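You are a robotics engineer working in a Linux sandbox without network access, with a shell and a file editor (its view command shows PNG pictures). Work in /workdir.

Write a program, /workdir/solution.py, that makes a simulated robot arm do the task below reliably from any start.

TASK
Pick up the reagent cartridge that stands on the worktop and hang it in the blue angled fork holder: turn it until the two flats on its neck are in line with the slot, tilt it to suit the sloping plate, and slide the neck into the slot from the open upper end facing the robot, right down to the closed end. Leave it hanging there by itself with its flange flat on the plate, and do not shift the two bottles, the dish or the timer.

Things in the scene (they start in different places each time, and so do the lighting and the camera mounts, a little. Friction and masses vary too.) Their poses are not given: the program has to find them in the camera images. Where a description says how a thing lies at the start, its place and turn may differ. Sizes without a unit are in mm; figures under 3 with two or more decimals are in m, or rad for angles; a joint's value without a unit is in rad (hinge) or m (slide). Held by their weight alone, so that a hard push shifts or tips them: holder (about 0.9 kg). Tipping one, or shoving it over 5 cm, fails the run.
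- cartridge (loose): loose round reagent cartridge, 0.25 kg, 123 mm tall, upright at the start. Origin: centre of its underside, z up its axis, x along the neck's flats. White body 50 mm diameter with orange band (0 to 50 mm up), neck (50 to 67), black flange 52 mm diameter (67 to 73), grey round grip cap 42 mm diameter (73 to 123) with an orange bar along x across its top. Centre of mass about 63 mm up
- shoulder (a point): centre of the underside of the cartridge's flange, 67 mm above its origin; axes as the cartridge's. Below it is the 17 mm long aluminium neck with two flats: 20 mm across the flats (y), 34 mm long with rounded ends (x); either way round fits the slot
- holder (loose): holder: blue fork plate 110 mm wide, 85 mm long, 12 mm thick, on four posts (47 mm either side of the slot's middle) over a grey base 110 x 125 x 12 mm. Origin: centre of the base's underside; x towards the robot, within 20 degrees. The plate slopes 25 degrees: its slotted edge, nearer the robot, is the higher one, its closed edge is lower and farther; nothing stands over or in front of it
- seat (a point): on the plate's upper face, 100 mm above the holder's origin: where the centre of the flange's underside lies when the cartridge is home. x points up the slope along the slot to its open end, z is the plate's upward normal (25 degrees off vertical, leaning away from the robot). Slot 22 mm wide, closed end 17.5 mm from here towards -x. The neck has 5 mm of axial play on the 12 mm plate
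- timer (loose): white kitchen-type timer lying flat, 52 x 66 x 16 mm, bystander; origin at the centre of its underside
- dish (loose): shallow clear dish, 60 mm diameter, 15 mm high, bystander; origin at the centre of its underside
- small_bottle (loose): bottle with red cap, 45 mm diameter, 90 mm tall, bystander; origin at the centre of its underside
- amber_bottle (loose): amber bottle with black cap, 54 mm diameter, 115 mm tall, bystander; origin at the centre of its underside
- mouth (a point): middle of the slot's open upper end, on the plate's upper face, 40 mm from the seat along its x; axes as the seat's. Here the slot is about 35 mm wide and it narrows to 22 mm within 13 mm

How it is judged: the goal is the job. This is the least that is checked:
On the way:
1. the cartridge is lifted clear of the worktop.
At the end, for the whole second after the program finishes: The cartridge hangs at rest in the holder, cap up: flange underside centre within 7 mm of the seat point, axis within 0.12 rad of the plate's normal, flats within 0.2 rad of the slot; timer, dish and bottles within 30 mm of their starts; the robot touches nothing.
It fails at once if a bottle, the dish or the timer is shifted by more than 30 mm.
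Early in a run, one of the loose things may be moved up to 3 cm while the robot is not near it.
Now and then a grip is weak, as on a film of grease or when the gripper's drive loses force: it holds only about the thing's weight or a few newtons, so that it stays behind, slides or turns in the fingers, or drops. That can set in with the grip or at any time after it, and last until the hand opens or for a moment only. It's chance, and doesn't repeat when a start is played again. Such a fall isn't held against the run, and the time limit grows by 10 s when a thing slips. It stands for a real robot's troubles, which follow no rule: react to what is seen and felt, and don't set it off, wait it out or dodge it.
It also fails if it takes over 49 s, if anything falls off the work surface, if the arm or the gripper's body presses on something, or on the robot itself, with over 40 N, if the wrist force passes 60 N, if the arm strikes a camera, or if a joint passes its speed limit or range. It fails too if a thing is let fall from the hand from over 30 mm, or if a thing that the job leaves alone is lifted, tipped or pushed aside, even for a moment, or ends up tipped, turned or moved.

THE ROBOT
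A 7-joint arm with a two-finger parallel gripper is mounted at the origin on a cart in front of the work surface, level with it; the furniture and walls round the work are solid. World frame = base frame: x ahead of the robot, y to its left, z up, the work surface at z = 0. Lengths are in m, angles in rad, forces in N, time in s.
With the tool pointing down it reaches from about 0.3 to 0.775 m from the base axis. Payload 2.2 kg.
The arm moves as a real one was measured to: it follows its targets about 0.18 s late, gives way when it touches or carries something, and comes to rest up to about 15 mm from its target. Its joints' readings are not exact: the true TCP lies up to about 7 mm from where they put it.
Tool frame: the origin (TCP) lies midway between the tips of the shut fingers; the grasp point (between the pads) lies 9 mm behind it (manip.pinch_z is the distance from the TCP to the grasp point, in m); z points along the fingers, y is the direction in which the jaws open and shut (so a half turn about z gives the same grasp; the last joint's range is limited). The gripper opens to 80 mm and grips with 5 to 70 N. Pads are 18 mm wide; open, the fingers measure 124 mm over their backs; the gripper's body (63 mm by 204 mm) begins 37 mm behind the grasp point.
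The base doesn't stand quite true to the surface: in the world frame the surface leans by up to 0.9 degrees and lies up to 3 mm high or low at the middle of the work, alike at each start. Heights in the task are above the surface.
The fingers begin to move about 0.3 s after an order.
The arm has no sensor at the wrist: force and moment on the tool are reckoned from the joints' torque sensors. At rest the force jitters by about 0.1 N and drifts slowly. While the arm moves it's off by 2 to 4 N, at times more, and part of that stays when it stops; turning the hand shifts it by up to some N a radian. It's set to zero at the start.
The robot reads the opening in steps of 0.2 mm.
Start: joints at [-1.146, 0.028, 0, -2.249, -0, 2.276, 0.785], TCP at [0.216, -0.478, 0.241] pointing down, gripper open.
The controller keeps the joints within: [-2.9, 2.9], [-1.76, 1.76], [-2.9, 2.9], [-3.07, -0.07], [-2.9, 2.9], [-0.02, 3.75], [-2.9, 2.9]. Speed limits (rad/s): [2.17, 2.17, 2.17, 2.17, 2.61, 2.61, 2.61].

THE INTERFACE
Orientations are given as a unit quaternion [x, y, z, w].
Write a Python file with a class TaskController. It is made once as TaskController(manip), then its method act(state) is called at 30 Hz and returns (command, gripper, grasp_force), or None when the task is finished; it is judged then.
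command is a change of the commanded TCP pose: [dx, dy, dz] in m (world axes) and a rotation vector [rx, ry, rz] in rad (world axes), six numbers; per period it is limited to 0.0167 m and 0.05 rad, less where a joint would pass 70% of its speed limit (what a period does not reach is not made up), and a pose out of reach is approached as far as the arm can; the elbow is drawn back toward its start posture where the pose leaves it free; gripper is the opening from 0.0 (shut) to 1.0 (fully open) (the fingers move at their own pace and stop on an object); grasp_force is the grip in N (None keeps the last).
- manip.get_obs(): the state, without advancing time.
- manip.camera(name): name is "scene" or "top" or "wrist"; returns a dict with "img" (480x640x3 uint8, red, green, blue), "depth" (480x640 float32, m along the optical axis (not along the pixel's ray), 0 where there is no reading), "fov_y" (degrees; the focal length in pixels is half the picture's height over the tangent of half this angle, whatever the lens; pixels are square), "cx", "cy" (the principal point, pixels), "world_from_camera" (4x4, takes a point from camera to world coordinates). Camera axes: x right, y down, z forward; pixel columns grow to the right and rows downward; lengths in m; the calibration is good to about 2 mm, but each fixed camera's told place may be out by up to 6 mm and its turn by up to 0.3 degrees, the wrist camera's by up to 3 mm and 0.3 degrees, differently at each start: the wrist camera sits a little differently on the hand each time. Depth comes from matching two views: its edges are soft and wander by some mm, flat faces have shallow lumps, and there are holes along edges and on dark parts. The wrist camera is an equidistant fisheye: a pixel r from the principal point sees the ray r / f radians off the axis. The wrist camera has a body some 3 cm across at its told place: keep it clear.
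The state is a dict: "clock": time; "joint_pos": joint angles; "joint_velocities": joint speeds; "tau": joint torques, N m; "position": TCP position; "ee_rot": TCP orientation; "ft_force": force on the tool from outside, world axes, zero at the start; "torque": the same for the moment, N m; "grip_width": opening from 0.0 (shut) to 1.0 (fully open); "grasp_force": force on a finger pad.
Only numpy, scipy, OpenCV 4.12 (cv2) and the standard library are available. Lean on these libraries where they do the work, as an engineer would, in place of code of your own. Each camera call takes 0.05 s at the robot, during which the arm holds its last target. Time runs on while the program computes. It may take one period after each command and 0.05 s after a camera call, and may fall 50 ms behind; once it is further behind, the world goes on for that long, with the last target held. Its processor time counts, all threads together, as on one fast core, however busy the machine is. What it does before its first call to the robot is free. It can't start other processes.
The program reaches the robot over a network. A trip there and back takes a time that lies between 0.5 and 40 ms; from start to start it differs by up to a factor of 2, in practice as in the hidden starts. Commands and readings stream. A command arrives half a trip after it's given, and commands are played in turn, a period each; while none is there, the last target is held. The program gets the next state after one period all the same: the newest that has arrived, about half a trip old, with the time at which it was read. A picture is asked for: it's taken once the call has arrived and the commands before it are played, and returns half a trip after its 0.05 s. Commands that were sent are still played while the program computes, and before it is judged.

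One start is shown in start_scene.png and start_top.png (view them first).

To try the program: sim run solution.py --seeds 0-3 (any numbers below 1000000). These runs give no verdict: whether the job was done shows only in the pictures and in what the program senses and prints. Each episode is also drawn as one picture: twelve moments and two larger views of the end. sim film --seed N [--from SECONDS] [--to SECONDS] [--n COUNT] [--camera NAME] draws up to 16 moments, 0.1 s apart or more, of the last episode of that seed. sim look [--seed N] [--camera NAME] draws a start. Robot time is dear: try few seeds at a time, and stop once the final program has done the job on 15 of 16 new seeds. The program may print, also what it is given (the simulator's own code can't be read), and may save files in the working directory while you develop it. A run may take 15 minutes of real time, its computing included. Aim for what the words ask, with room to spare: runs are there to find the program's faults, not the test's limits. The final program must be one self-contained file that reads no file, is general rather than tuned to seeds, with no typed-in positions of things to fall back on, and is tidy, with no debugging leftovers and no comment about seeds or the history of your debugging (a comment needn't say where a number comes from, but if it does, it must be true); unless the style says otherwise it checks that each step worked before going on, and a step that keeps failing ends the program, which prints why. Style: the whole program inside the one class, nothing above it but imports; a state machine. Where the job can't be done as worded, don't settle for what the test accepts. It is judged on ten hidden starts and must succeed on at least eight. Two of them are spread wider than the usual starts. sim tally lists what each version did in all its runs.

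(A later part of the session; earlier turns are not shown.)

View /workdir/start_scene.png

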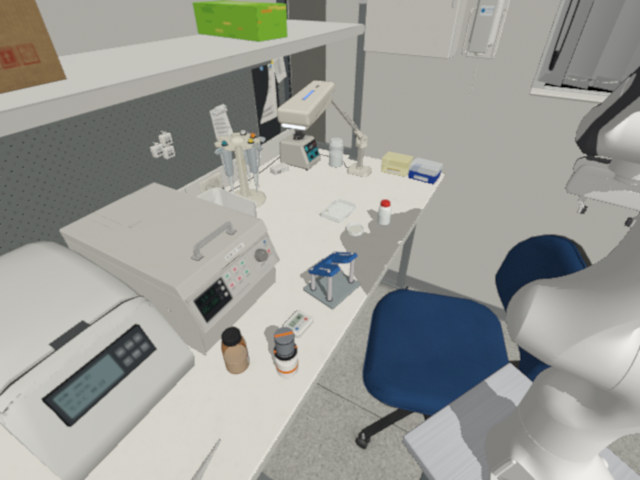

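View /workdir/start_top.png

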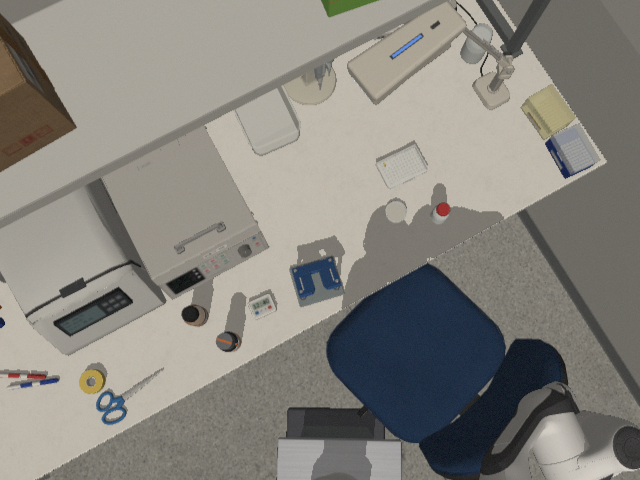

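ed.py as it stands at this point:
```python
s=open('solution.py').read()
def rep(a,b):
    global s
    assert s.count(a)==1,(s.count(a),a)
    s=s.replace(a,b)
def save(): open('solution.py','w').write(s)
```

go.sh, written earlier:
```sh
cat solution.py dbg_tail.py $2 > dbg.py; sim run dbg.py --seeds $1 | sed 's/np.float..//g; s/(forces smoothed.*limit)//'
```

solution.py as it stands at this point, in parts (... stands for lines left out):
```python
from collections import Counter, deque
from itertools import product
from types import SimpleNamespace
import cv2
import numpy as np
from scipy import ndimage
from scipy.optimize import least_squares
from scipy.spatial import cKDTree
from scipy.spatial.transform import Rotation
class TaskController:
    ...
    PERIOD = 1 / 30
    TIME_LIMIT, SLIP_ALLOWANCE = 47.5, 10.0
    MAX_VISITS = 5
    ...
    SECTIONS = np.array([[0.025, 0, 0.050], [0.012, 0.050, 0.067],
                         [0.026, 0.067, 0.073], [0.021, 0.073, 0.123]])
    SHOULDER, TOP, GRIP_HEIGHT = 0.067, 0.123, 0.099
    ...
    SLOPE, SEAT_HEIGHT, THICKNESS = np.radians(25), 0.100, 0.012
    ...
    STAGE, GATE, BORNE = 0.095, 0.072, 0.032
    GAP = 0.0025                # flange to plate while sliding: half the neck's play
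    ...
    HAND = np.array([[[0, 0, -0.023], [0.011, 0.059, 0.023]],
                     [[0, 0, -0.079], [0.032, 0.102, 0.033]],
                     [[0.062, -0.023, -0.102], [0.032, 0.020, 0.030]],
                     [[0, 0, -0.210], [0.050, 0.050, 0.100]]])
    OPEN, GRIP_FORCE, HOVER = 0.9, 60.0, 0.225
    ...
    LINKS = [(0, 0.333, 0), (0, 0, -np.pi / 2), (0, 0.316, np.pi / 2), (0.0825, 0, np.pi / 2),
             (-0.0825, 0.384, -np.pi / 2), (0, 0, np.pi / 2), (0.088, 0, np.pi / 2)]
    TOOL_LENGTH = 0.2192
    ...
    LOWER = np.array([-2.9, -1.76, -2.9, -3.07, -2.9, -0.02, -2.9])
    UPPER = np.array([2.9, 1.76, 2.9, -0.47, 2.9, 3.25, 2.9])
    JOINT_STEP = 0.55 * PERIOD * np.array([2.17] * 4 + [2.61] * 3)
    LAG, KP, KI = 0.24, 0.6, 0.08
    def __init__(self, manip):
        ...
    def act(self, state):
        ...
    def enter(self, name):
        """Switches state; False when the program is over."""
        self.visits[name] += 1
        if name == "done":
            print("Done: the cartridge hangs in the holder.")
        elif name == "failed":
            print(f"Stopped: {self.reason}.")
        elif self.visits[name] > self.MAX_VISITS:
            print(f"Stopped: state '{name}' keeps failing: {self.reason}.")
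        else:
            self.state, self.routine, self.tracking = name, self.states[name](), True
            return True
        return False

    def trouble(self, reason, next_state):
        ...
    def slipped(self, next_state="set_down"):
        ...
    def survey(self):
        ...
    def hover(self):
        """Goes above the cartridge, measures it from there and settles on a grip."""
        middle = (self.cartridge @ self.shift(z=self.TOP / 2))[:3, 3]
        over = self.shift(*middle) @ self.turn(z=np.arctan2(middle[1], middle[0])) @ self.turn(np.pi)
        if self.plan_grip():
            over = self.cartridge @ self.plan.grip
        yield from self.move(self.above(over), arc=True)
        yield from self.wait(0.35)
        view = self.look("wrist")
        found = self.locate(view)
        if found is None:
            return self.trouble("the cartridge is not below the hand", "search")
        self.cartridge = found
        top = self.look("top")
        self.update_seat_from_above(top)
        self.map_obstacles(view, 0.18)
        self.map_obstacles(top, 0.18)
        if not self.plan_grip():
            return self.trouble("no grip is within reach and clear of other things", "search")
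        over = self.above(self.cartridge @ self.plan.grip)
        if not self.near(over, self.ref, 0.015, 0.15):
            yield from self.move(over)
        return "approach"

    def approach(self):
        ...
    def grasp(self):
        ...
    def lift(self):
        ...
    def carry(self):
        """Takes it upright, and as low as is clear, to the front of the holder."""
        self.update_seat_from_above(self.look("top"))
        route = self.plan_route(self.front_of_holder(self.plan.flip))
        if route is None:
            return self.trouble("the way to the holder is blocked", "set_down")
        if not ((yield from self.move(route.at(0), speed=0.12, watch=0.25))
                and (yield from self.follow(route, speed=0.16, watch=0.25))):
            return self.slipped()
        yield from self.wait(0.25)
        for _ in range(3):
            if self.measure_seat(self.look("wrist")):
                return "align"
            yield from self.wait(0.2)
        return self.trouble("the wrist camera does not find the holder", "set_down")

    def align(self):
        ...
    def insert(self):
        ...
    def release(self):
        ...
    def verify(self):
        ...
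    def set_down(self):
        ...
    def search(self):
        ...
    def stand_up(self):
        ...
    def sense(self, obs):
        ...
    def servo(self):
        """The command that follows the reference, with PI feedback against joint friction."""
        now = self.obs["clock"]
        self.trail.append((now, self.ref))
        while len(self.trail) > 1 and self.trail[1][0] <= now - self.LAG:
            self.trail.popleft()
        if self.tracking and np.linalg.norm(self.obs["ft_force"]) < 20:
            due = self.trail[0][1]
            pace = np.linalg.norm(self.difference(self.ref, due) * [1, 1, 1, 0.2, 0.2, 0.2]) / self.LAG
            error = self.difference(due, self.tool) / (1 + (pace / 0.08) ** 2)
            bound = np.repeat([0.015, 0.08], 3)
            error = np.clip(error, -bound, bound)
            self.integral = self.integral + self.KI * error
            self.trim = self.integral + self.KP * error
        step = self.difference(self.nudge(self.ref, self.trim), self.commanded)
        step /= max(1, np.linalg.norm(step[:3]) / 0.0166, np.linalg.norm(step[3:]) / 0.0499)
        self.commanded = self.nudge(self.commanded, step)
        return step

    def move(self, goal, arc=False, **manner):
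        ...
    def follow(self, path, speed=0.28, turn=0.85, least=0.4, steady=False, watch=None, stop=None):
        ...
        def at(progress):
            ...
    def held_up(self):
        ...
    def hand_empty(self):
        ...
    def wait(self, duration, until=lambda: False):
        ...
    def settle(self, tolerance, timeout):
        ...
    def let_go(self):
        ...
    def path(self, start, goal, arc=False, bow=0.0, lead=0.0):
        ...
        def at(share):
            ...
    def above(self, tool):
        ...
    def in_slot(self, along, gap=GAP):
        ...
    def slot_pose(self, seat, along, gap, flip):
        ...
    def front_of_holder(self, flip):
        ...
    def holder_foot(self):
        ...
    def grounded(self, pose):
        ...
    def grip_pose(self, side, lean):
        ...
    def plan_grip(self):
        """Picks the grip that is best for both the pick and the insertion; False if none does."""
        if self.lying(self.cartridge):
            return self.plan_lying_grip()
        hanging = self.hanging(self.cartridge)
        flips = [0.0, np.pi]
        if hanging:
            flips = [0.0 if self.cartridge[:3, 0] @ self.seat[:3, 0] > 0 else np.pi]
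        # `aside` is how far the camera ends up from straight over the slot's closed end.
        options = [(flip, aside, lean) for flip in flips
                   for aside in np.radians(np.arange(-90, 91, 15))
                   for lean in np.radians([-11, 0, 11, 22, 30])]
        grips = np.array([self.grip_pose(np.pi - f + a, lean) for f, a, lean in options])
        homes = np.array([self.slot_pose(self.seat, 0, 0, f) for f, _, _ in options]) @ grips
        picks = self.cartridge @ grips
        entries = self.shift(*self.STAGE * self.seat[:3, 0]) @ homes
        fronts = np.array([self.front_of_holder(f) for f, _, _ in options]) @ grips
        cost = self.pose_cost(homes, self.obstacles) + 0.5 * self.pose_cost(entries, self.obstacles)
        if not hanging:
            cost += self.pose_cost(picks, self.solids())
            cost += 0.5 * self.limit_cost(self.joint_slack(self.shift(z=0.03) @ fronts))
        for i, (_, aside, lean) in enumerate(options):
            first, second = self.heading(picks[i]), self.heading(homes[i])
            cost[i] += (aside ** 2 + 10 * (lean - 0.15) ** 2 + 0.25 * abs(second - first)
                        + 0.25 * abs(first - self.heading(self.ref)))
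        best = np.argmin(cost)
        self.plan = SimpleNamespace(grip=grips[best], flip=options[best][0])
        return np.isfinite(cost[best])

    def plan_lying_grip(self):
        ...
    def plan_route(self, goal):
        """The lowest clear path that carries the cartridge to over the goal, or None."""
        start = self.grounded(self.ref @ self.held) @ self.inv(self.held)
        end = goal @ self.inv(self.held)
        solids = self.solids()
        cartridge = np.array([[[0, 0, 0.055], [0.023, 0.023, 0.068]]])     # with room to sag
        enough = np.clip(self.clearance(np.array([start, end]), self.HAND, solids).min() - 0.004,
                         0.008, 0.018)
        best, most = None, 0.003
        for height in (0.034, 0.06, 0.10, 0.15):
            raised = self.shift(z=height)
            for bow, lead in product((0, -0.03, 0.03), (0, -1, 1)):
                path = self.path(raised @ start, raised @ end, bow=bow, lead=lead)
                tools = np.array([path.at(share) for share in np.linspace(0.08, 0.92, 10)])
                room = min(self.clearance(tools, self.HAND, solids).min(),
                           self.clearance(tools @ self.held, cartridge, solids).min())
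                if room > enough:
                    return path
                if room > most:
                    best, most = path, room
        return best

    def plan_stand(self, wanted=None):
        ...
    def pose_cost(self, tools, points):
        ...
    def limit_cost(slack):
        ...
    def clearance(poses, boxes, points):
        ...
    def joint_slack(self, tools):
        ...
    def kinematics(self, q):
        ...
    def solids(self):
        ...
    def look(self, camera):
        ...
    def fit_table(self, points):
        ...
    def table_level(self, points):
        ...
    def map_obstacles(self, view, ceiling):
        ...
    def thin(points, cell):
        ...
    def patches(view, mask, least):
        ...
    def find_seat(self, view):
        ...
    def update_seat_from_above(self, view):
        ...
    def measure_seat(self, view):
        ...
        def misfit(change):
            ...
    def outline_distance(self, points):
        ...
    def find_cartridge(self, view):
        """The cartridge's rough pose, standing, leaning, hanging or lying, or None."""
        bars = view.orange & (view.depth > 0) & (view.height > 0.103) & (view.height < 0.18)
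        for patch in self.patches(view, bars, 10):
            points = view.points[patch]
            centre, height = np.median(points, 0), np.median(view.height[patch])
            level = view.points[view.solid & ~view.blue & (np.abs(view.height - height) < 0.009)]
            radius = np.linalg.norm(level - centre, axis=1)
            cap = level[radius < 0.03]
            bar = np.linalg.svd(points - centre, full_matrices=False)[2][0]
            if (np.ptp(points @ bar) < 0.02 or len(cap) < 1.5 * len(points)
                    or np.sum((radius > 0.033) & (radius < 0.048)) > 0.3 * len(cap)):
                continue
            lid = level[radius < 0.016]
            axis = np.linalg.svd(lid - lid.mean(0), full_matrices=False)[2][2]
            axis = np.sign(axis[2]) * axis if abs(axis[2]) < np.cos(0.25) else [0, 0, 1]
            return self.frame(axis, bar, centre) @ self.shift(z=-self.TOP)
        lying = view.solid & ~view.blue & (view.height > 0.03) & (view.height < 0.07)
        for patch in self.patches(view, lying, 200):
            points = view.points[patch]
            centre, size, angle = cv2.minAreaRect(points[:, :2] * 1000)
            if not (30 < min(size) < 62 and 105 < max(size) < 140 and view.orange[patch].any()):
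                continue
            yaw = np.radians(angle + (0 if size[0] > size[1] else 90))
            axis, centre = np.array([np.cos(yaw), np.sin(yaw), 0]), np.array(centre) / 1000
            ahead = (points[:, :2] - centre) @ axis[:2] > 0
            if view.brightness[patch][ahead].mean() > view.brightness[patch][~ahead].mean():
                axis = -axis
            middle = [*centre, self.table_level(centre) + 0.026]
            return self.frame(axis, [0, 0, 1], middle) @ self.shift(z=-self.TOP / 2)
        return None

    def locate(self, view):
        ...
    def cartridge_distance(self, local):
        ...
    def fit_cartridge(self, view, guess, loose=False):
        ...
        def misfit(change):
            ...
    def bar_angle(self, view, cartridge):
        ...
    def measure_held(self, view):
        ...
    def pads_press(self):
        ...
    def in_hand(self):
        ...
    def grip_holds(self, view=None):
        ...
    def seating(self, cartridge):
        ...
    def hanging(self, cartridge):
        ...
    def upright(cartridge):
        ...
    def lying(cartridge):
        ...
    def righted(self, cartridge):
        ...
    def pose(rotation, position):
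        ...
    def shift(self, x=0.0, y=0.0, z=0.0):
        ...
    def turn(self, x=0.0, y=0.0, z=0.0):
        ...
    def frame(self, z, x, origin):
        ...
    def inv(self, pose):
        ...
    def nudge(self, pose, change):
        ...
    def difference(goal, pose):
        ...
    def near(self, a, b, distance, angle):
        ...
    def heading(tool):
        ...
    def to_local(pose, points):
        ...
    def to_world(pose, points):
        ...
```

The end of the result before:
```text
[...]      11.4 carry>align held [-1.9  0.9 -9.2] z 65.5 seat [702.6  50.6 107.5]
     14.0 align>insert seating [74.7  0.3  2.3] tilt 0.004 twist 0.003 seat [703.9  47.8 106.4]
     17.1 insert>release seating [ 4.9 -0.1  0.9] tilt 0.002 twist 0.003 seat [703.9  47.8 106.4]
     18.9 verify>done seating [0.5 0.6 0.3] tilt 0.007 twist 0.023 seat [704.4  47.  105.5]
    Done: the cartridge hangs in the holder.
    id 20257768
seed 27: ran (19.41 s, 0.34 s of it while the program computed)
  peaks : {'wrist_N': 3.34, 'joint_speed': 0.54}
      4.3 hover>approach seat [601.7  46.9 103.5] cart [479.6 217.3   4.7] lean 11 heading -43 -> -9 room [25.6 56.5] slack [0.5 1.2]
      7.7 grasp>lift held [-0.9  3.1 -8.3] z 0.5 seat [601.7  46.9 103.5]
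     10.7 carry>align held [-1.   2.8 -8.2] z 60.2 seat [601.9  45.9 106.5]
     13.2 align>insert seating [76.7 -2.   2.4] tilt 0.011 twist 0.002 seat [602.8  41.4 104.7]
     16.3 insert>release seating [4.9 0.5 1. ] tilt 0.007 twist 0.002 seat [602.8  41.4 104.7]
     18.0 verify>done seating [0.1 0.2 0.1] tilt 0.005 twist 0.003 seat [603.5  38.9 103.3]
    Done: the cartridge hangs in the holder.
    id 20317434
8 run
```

```bash
cd /workdir; rm data/r*; cat > p9.py <<'E'
from ed import *
rep('''        middle = (self.cartridge @ self.shift(z=self.TOP / 2))[:3, 3]
        over = self.shift(*middle) @ self.turn(z=np.arctan2(middle[1], middle[0])) @ self.turn(np.pi)
        if self.plan_grip():
            over = self.cartridge @ self.plan.grip
''','''        if self.plan_grip():
            over = self.cartridge @ self.plan.grip
        else:
            x, y = self.cartridge[:2, 3]
            over = self.shift(x, y) @ self.turn(z=np.arctan2(y, x)) @ self.turn(x=np.pi)
''')
rep('''            pace = np.linalg.norm(self.difference(self.ref, due) * [1, 1, 1, 0.2, 0.2, 0.2]) / self.LAG
''','''            ahead = self.difference(self.ref, due) * [1, 1, 1, 0.2, 0.2, 0.2]
            pace = np.linalg.norm(ahead) / self.LAG     # the lag is inexact: ease off when fast
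''')
rep('''            if not (30 < min(size) < 62 and 105 < max(size) < 140 and view.orange[patch].any()):''','''            if not (30 < min(size) < 62 and 105 < max(size) < 140 and view.orange[patch].any()):''')
rep('''            cap = level[radius < 0.03]
''','''            cap, lid = level[radius < 0.03], level[radius < 0.016]
''')
rep('''            lid = level[radius < 0.016]
''','')
rep("or len(cap) < 1.5 * len(points)","or len(cap) < 1.5 * len(points) or len(lid) < 10")
rep('''            level = view.points[view.solid & ~view.blue & (np.abs(view.height - height) < 0.009)]''','''            # The bar lies on a flat lid that has nothing else round it at its height.
            level = view.points[view.solid & ~view.blue & (np.abs(view.height - height) < 0.009)]''')
rep("            self.state, self.routine, self.tracking = name","            self.state, self.routine, self.tracking = name")
save()
E
python3 p9.py; awk 'length>100{print FNR": "$0}' solution.py
F="grep -v drawn\|approach>grasp\|lift>carry\|release>verify\|survey>\|printed"
cat solution.py dbg_tail.py | sed 's/np.radians(\[-11, 0, 11, 22, 30\])/np.radians([-11])/' > d1.py; sim run d1.py --seeds 10 | $F
cat solution.py dbg_tail.py | sed 's/np.radians(\[-11, 0, 11, 22, 30\])/np.radians([30])/; s/np.arange(-90, 91, 15)/np.array([-90,90])/' > d1.py; sim run d1.py --seeds 21 | $F
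mk(){ (cat inj.py; echo "WHEN,AFTER,KIND,DUR='$2',$3,'$4',$5") > i_$1.py; }; mk f align 1.3 drop .6; mk a carry 2.0 drop .3
bash go.sh 11 i_f.py | $F; bash go.sh 22 i_a.py | $F
```

```text
780:             return np.r_[self.to_local(seat, face)[:, 2], edge, 0.02 * change[3:5], 2 * inset] * 1000
seed 10: ran (20.27 s, 0.29 s of it while the program computed)
  peaks (forces smoothed over 0.04 s; joint_speed as a share of its limit): {'wrist_N': 4.15, 'joint_speed': 0.37}
      4.9 hover>approach seat [560.6 106.1 107.1] cart [418.7 235.    3.3] lean 11 heading 86 -> 17 room [36.2 27.3] slack [0.7 1. ]
      7.8 grasp>lift held [ 1.5 -0.6 -7.8] z 0.1 seat [560.6 106.1 107.1]
     11.4 carry>align held [ 1.5 -0.6 -7.7] z 65.4 seat [565.8  99.  105.9]
     13.9 align>insert seating [76.  -2.7  2.1] tilt 0.021 twist 0.000 seat [565.   95.6 104.8]
     17.1 insert>release seating [ 4.8 -0.5  0.8] tilt 0.004 twist 0.010 seat [565.   95.6 104.8]
     18.9 verify>done seating [-0.6 -0.9  0. ] tilt 0.003 twist 0.022 seat [566.2  93.6 102.6]
    Done: the cartridge hangs in the holder.
    id 20493479
1 run
seed 21: ran (23.23 s, 0.29 s of it while the program computed)
  peaks (forces smoothed over 0.04 s; joint_speed as a share of its limit): {'wrist_N': 2.88, 'joint_speed': 0.45}
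      6.3 hover>approach seat [712.7  -5.1 112.4] cart [431.9 333.7   4.2] lean 30 heading 198 -> 66 room [ 4.2 93. ] slack [0.8 0.5]
      9.2 grasp>lift held [  2.2   1.4 -10.2] z 0.5 seat [712.7  -5.1 112.4]
     14.2 carry>align held [  1.6   0.3 -10.6] z 70.7 seat [712.4 -17.6 107.1]
     16.9 align>insert seating [73.   0.1  2.3] tilt 0.008 twist 0.003 seat [712.2 -19.1 104.5]
     20.1 insert>release seating [ 2.6 -2.4  1.3] tilt 0.015 twist 0.003 seat [712.2 -19.1 104.5]
     21.8 verify>done seating [-1.  -0.4  0.2] tilt 0.008 twist 0.004 seat [714.1 -21.1 101.4]
    Done: the cartridge hangs in the holder.
    id 20610727
1 run
seed 11: ran (33.1 s, 0.54 s of it while the program computed)
  peaks : {'wrist_N': 3.53, 'joint_speed': 0.5}
      4.3 hover>approach seat [695.6  26.2 100.5] cart [533.3 173.    4.7] lean 11 heading 70 -> -47 room [ 34.8 100. ] slack [0.5 0.6]
      7.4 grasp>lift held [ 1.9  1.9 -8.8] z 0.2 seat [695.6  26.2 100.5]
     12.1 carry>align held [ 1.9  2.  -8.8] z 66.0 seat [707.7  22.8 107.2]
       INJECT 13.4667 [91.9 -0.2  1. ]
       grip: w 23.5 F 0.0 [0.  0.1 0.  0.  5.5 1.2]
    14.6 s, align: the grip did not hold
     14.6 align>set_down seating [92.2 -3.3  1. ] tilt 0.007 twist 0.006 seat [707.7  18.9 107.3]
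       cart fit failed None
    14.8 s, set_down: the cartridge is out of the hand
     14.8 set_down>search 
     17.0 search>hover 
     18.6 hover>approach seat [703.6  21.2 107. ] cart [613.   58.6   4.8] lean 11 heading -15 -> -27 room [33.1 96.5] slack [0.5 0.7]
     22.0 grasp>lift held [-0.9  2.  -8.2] z 0.2 seat [703.6  21.2 107. ]
     24.2 carry>align held [-0.9  1.9 -8.1] z 60.8 seat [707.7  22.  107.4]
     26.7 align>insert seating [76.6 -1.5  2.7] tilt 0.004 twist 0.004 seat [708.3  17.2 106.3]
     29.9 insert>release seating [ 5.  -0.4  0.9] tilt 0.001 twist 0.002 seat [708.3  17.2 106.3]
     31.7 verify>done seating [1.  0.2 0. ] tilt 0.003 twist 0.002 seat [709.3  15.3 104.6]
    Done: the cartridge hangs in the holder.
    id 20733850
1 run
seed 22: ran (16.27 s, 0.3 s of it while the program computed)
  peaks : {'wrist_N': 3.4, 'joint_speed': 0.24}
      4.4 hover>approach seat [620.  -23.6 105.8] cart [453.7 378.7   4.7] lean 11 heading 54 -> -9 room [ 12. 100.] slack [0.4 1.1]
      7.6 grasp>lift held [ 0.4  1.6 -9.8] z 0.5 seat [620.  -23.6 105.8]
       INJECT 10.525 [  78.7 -272.4  -37.5]
    10.9 s, carry: the grip did not hold
     10.9 carry>set_down held [ 0.4  1.7 -9.8] z 33.5 seat [620.  -23.6 105.8]
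    11.1 s, set_down: the cartridge is out of the hand
     11.1 set_down>search 
    15.0 s, search: the cartridge is nowhere on the worktop
     15.0 search>failed 
    Stopped: the cartridge is nowhere on the worktop.
    id 20963030
1 run
```

```bash
cd /workdir; sim film --seed 22 --from 10.5 --to 15 --n 16; ls -t pics | head -2
```

```text
picture: /workdir/pics/part_6_22.png
part_6_22.png
film_44_22.png
```

View /workdir/pics/part_6_22.png

View /workdir/pics/film_44_22.png

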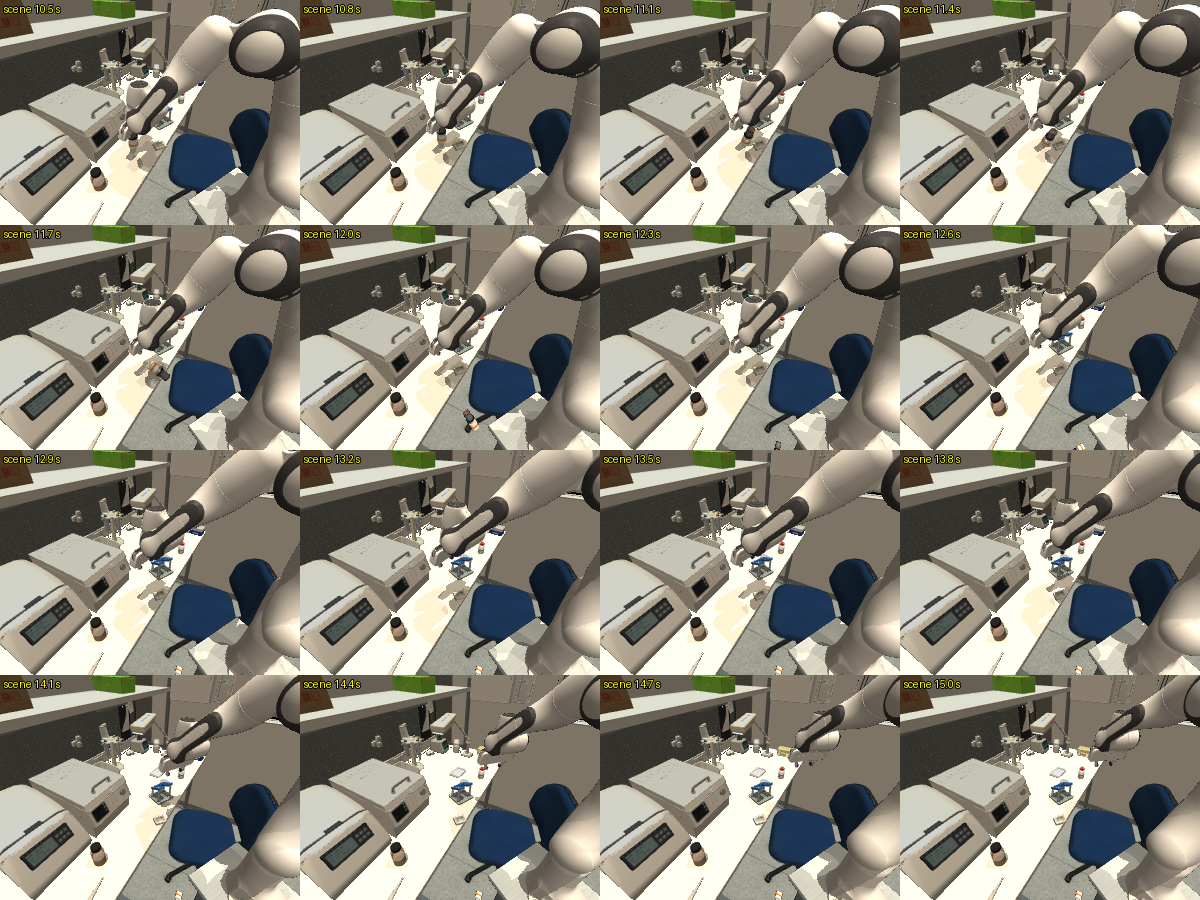

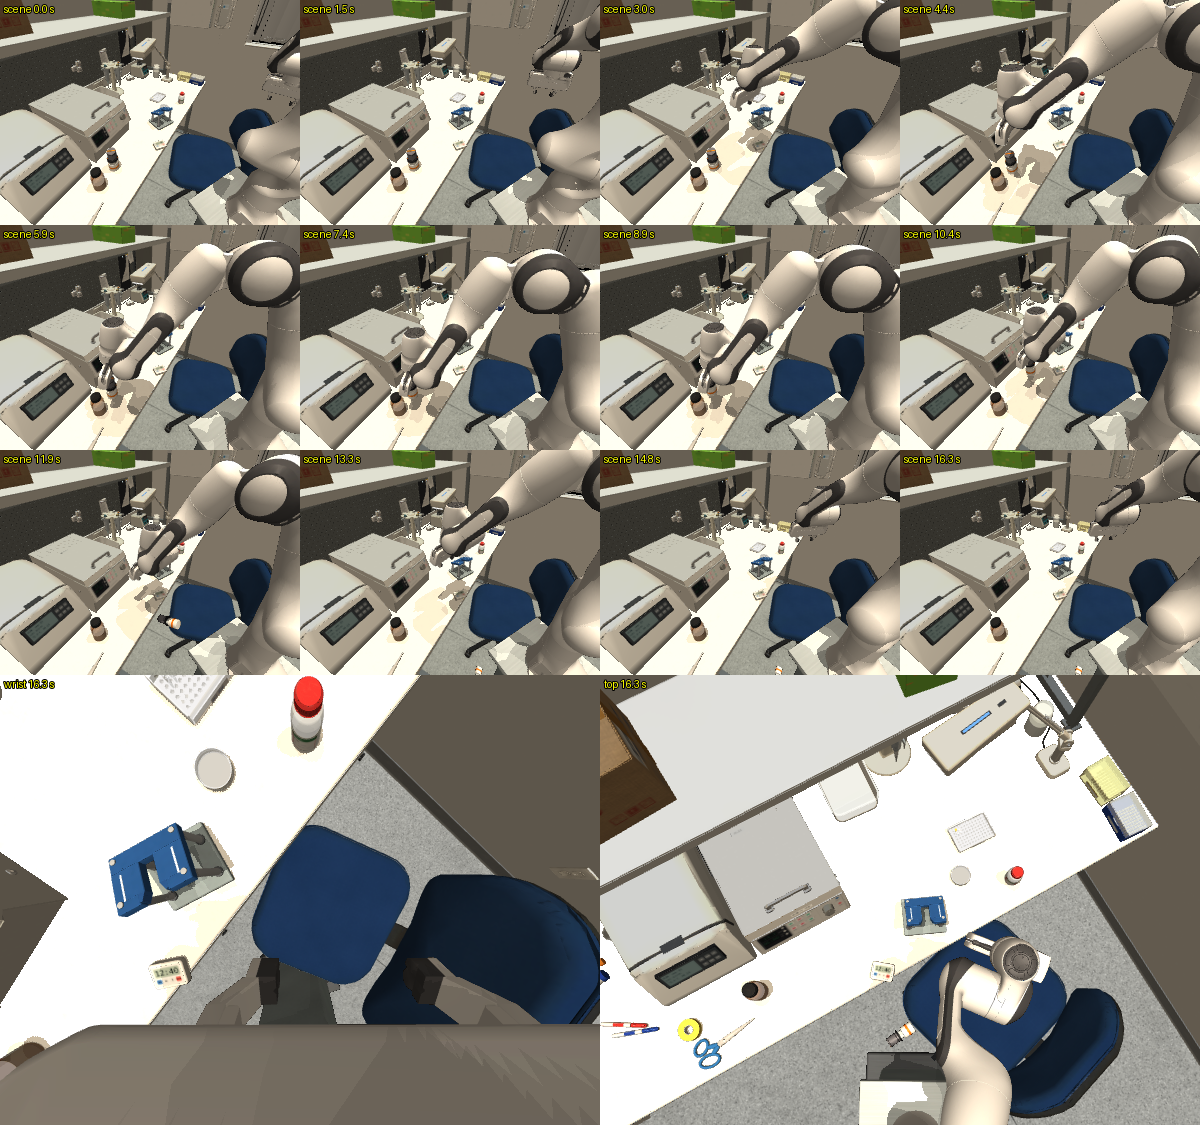

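```bash
cd /workdir; rm data/r*; cat > p10.py <<'E'
from ed import *
rep("        for height in (0.034, 0.06, 0.10, 0.15):","        # Any lower, and the moving fingers would tip over a cartridge that has dropped.\n        for height in (0.052, 0.07, 0.10, 0.15):")
rep("self.follow(route, speed=0.16,","self.follow(route, speed=0.11,")
rep('''            return np.r_[self.to_local(seat, face)[:, 2], edge, 0.02 * change[3:5], 2 * inset] * 1000
''','''            priors = np.r_[0.02 * change[3:5], 2 * inset]
            return 1000 * np.r_[self.to_local(seat, face)[:, 2], edge, priors]
''')
rep("Takes it upright, and as low as is clear, to","Takes it upright, low and slowly to")
save()
E
python3 p10.py; F="grep -v drawn\|approach>grasp\|lift>carry\|release>verify\|survey>\|printed"
mk(){ (cat inj.py; echo "WHEN,AFTER,KIND,DUR='$2',$3,'$4',$5") > i_$1.py; }; mk a carry 2.3 drop .3;  bash go.sh 21-23 i_a.py | $F
```

```text
seed 21: ran (16.86 s, 0.26 s of it while the program computed)
  peaks : {'wrist_N': 2.67, 'joint_speed': 0.31}
      4.3 hover>approach seat [713.5  -5.5 113.5] cart [431.4 335.4   6. ] lean 11 heading 79 -> -47 room [24.6 74.6] slack [0.4 0.4]
      7.3 grasp>lift held [ 0.2  1.  -8. ] z 0.4 seat [713.5  -5.5 113.5]
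       INJECT 10.5833 [ 262.6 -163.4 -108.8]
    10.9 s, carry: the grip did not hold
     10.9 carry>set_down held [ 0.2  1.1 -8. ] z 53.2 seat [713.5  -5.5 113.5]
       cart fit failed 0
    11.4 s, set_down: the cartridge is out of the hand
     11.4 set_down>search 
    15.6 s, search: the cartridge is nowhere on the worktop
     15.6 search>failed 
    Stopped: the cartridge is nowhere on the worktop.
    id 21098328
seed 22: ran (16.42 s, 0.28 s of it while the program computed)
  peaks : {'wrist_N': 3.34, 'joint_speed': 0.24}
      4.4 hover>approach seat [620.  -23.6 105.8] cart [453.7 378.7   4.7] lean 11 heading 54 -> -9 room [ 12. 100.] slack [0.4 1.1]
      7.6 grasp>lift held [ 0.6  1.5 -9.6] z 0.4 seat [620.  -23.6 105.8]
       INJECT 10.75 [ 115.8 -306.6  -34.9]
    11.1 s, carry: the grip did not hold
     11.1 carry>set_down held [ 0.7  1.7 -9.7] z 52.0 seat [620.  -23.6 105.8]
       cart fit failed 0
    11.3 s, set_down: the cartridge is out of the hand
     11.3 set_down>search 
    15.1 s, search: the cartridge is nowhere on the worktop
     15.1 search>failed 
    Stopped: the cartridge is nowhere on the worktop.
    id 21098078
seed 23: ran (15.92 s, 0.4 s of it while the program computed)
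  peaks : {'wrist_N': 3.77, 'joint_speed': 0.36}
      3.8 hover>approach seat [650.8 -52.  111.5] cart [465.1 215.    7.3] lean 0 heading -54 -> -1 room [ 34.8 100. ] slack [0.6 0.7]
      6.9 grasp>lift held [-2.5  1.4 -8.4] z 0.2 seat [650.8 -52.  111.5]
       INJECT 10.175 [166.8 -90.9 -55.1]
    10.5 s, carry: the grip did not hold
     10.5 carry>set_down held [-2.6  1.5 -8.4] z 57.9 seat [650.8 -52.  111.5]
    10.7 s, set_down: the cartridge is out of the hand
     10.7 set_down>search 
    14.6 s, search: the cartridge is nowhere on the worktop
     14.6 search>failed 
    Stopped: the cartridge is nowhere on the worktop.
    id 21098077
3 run
```

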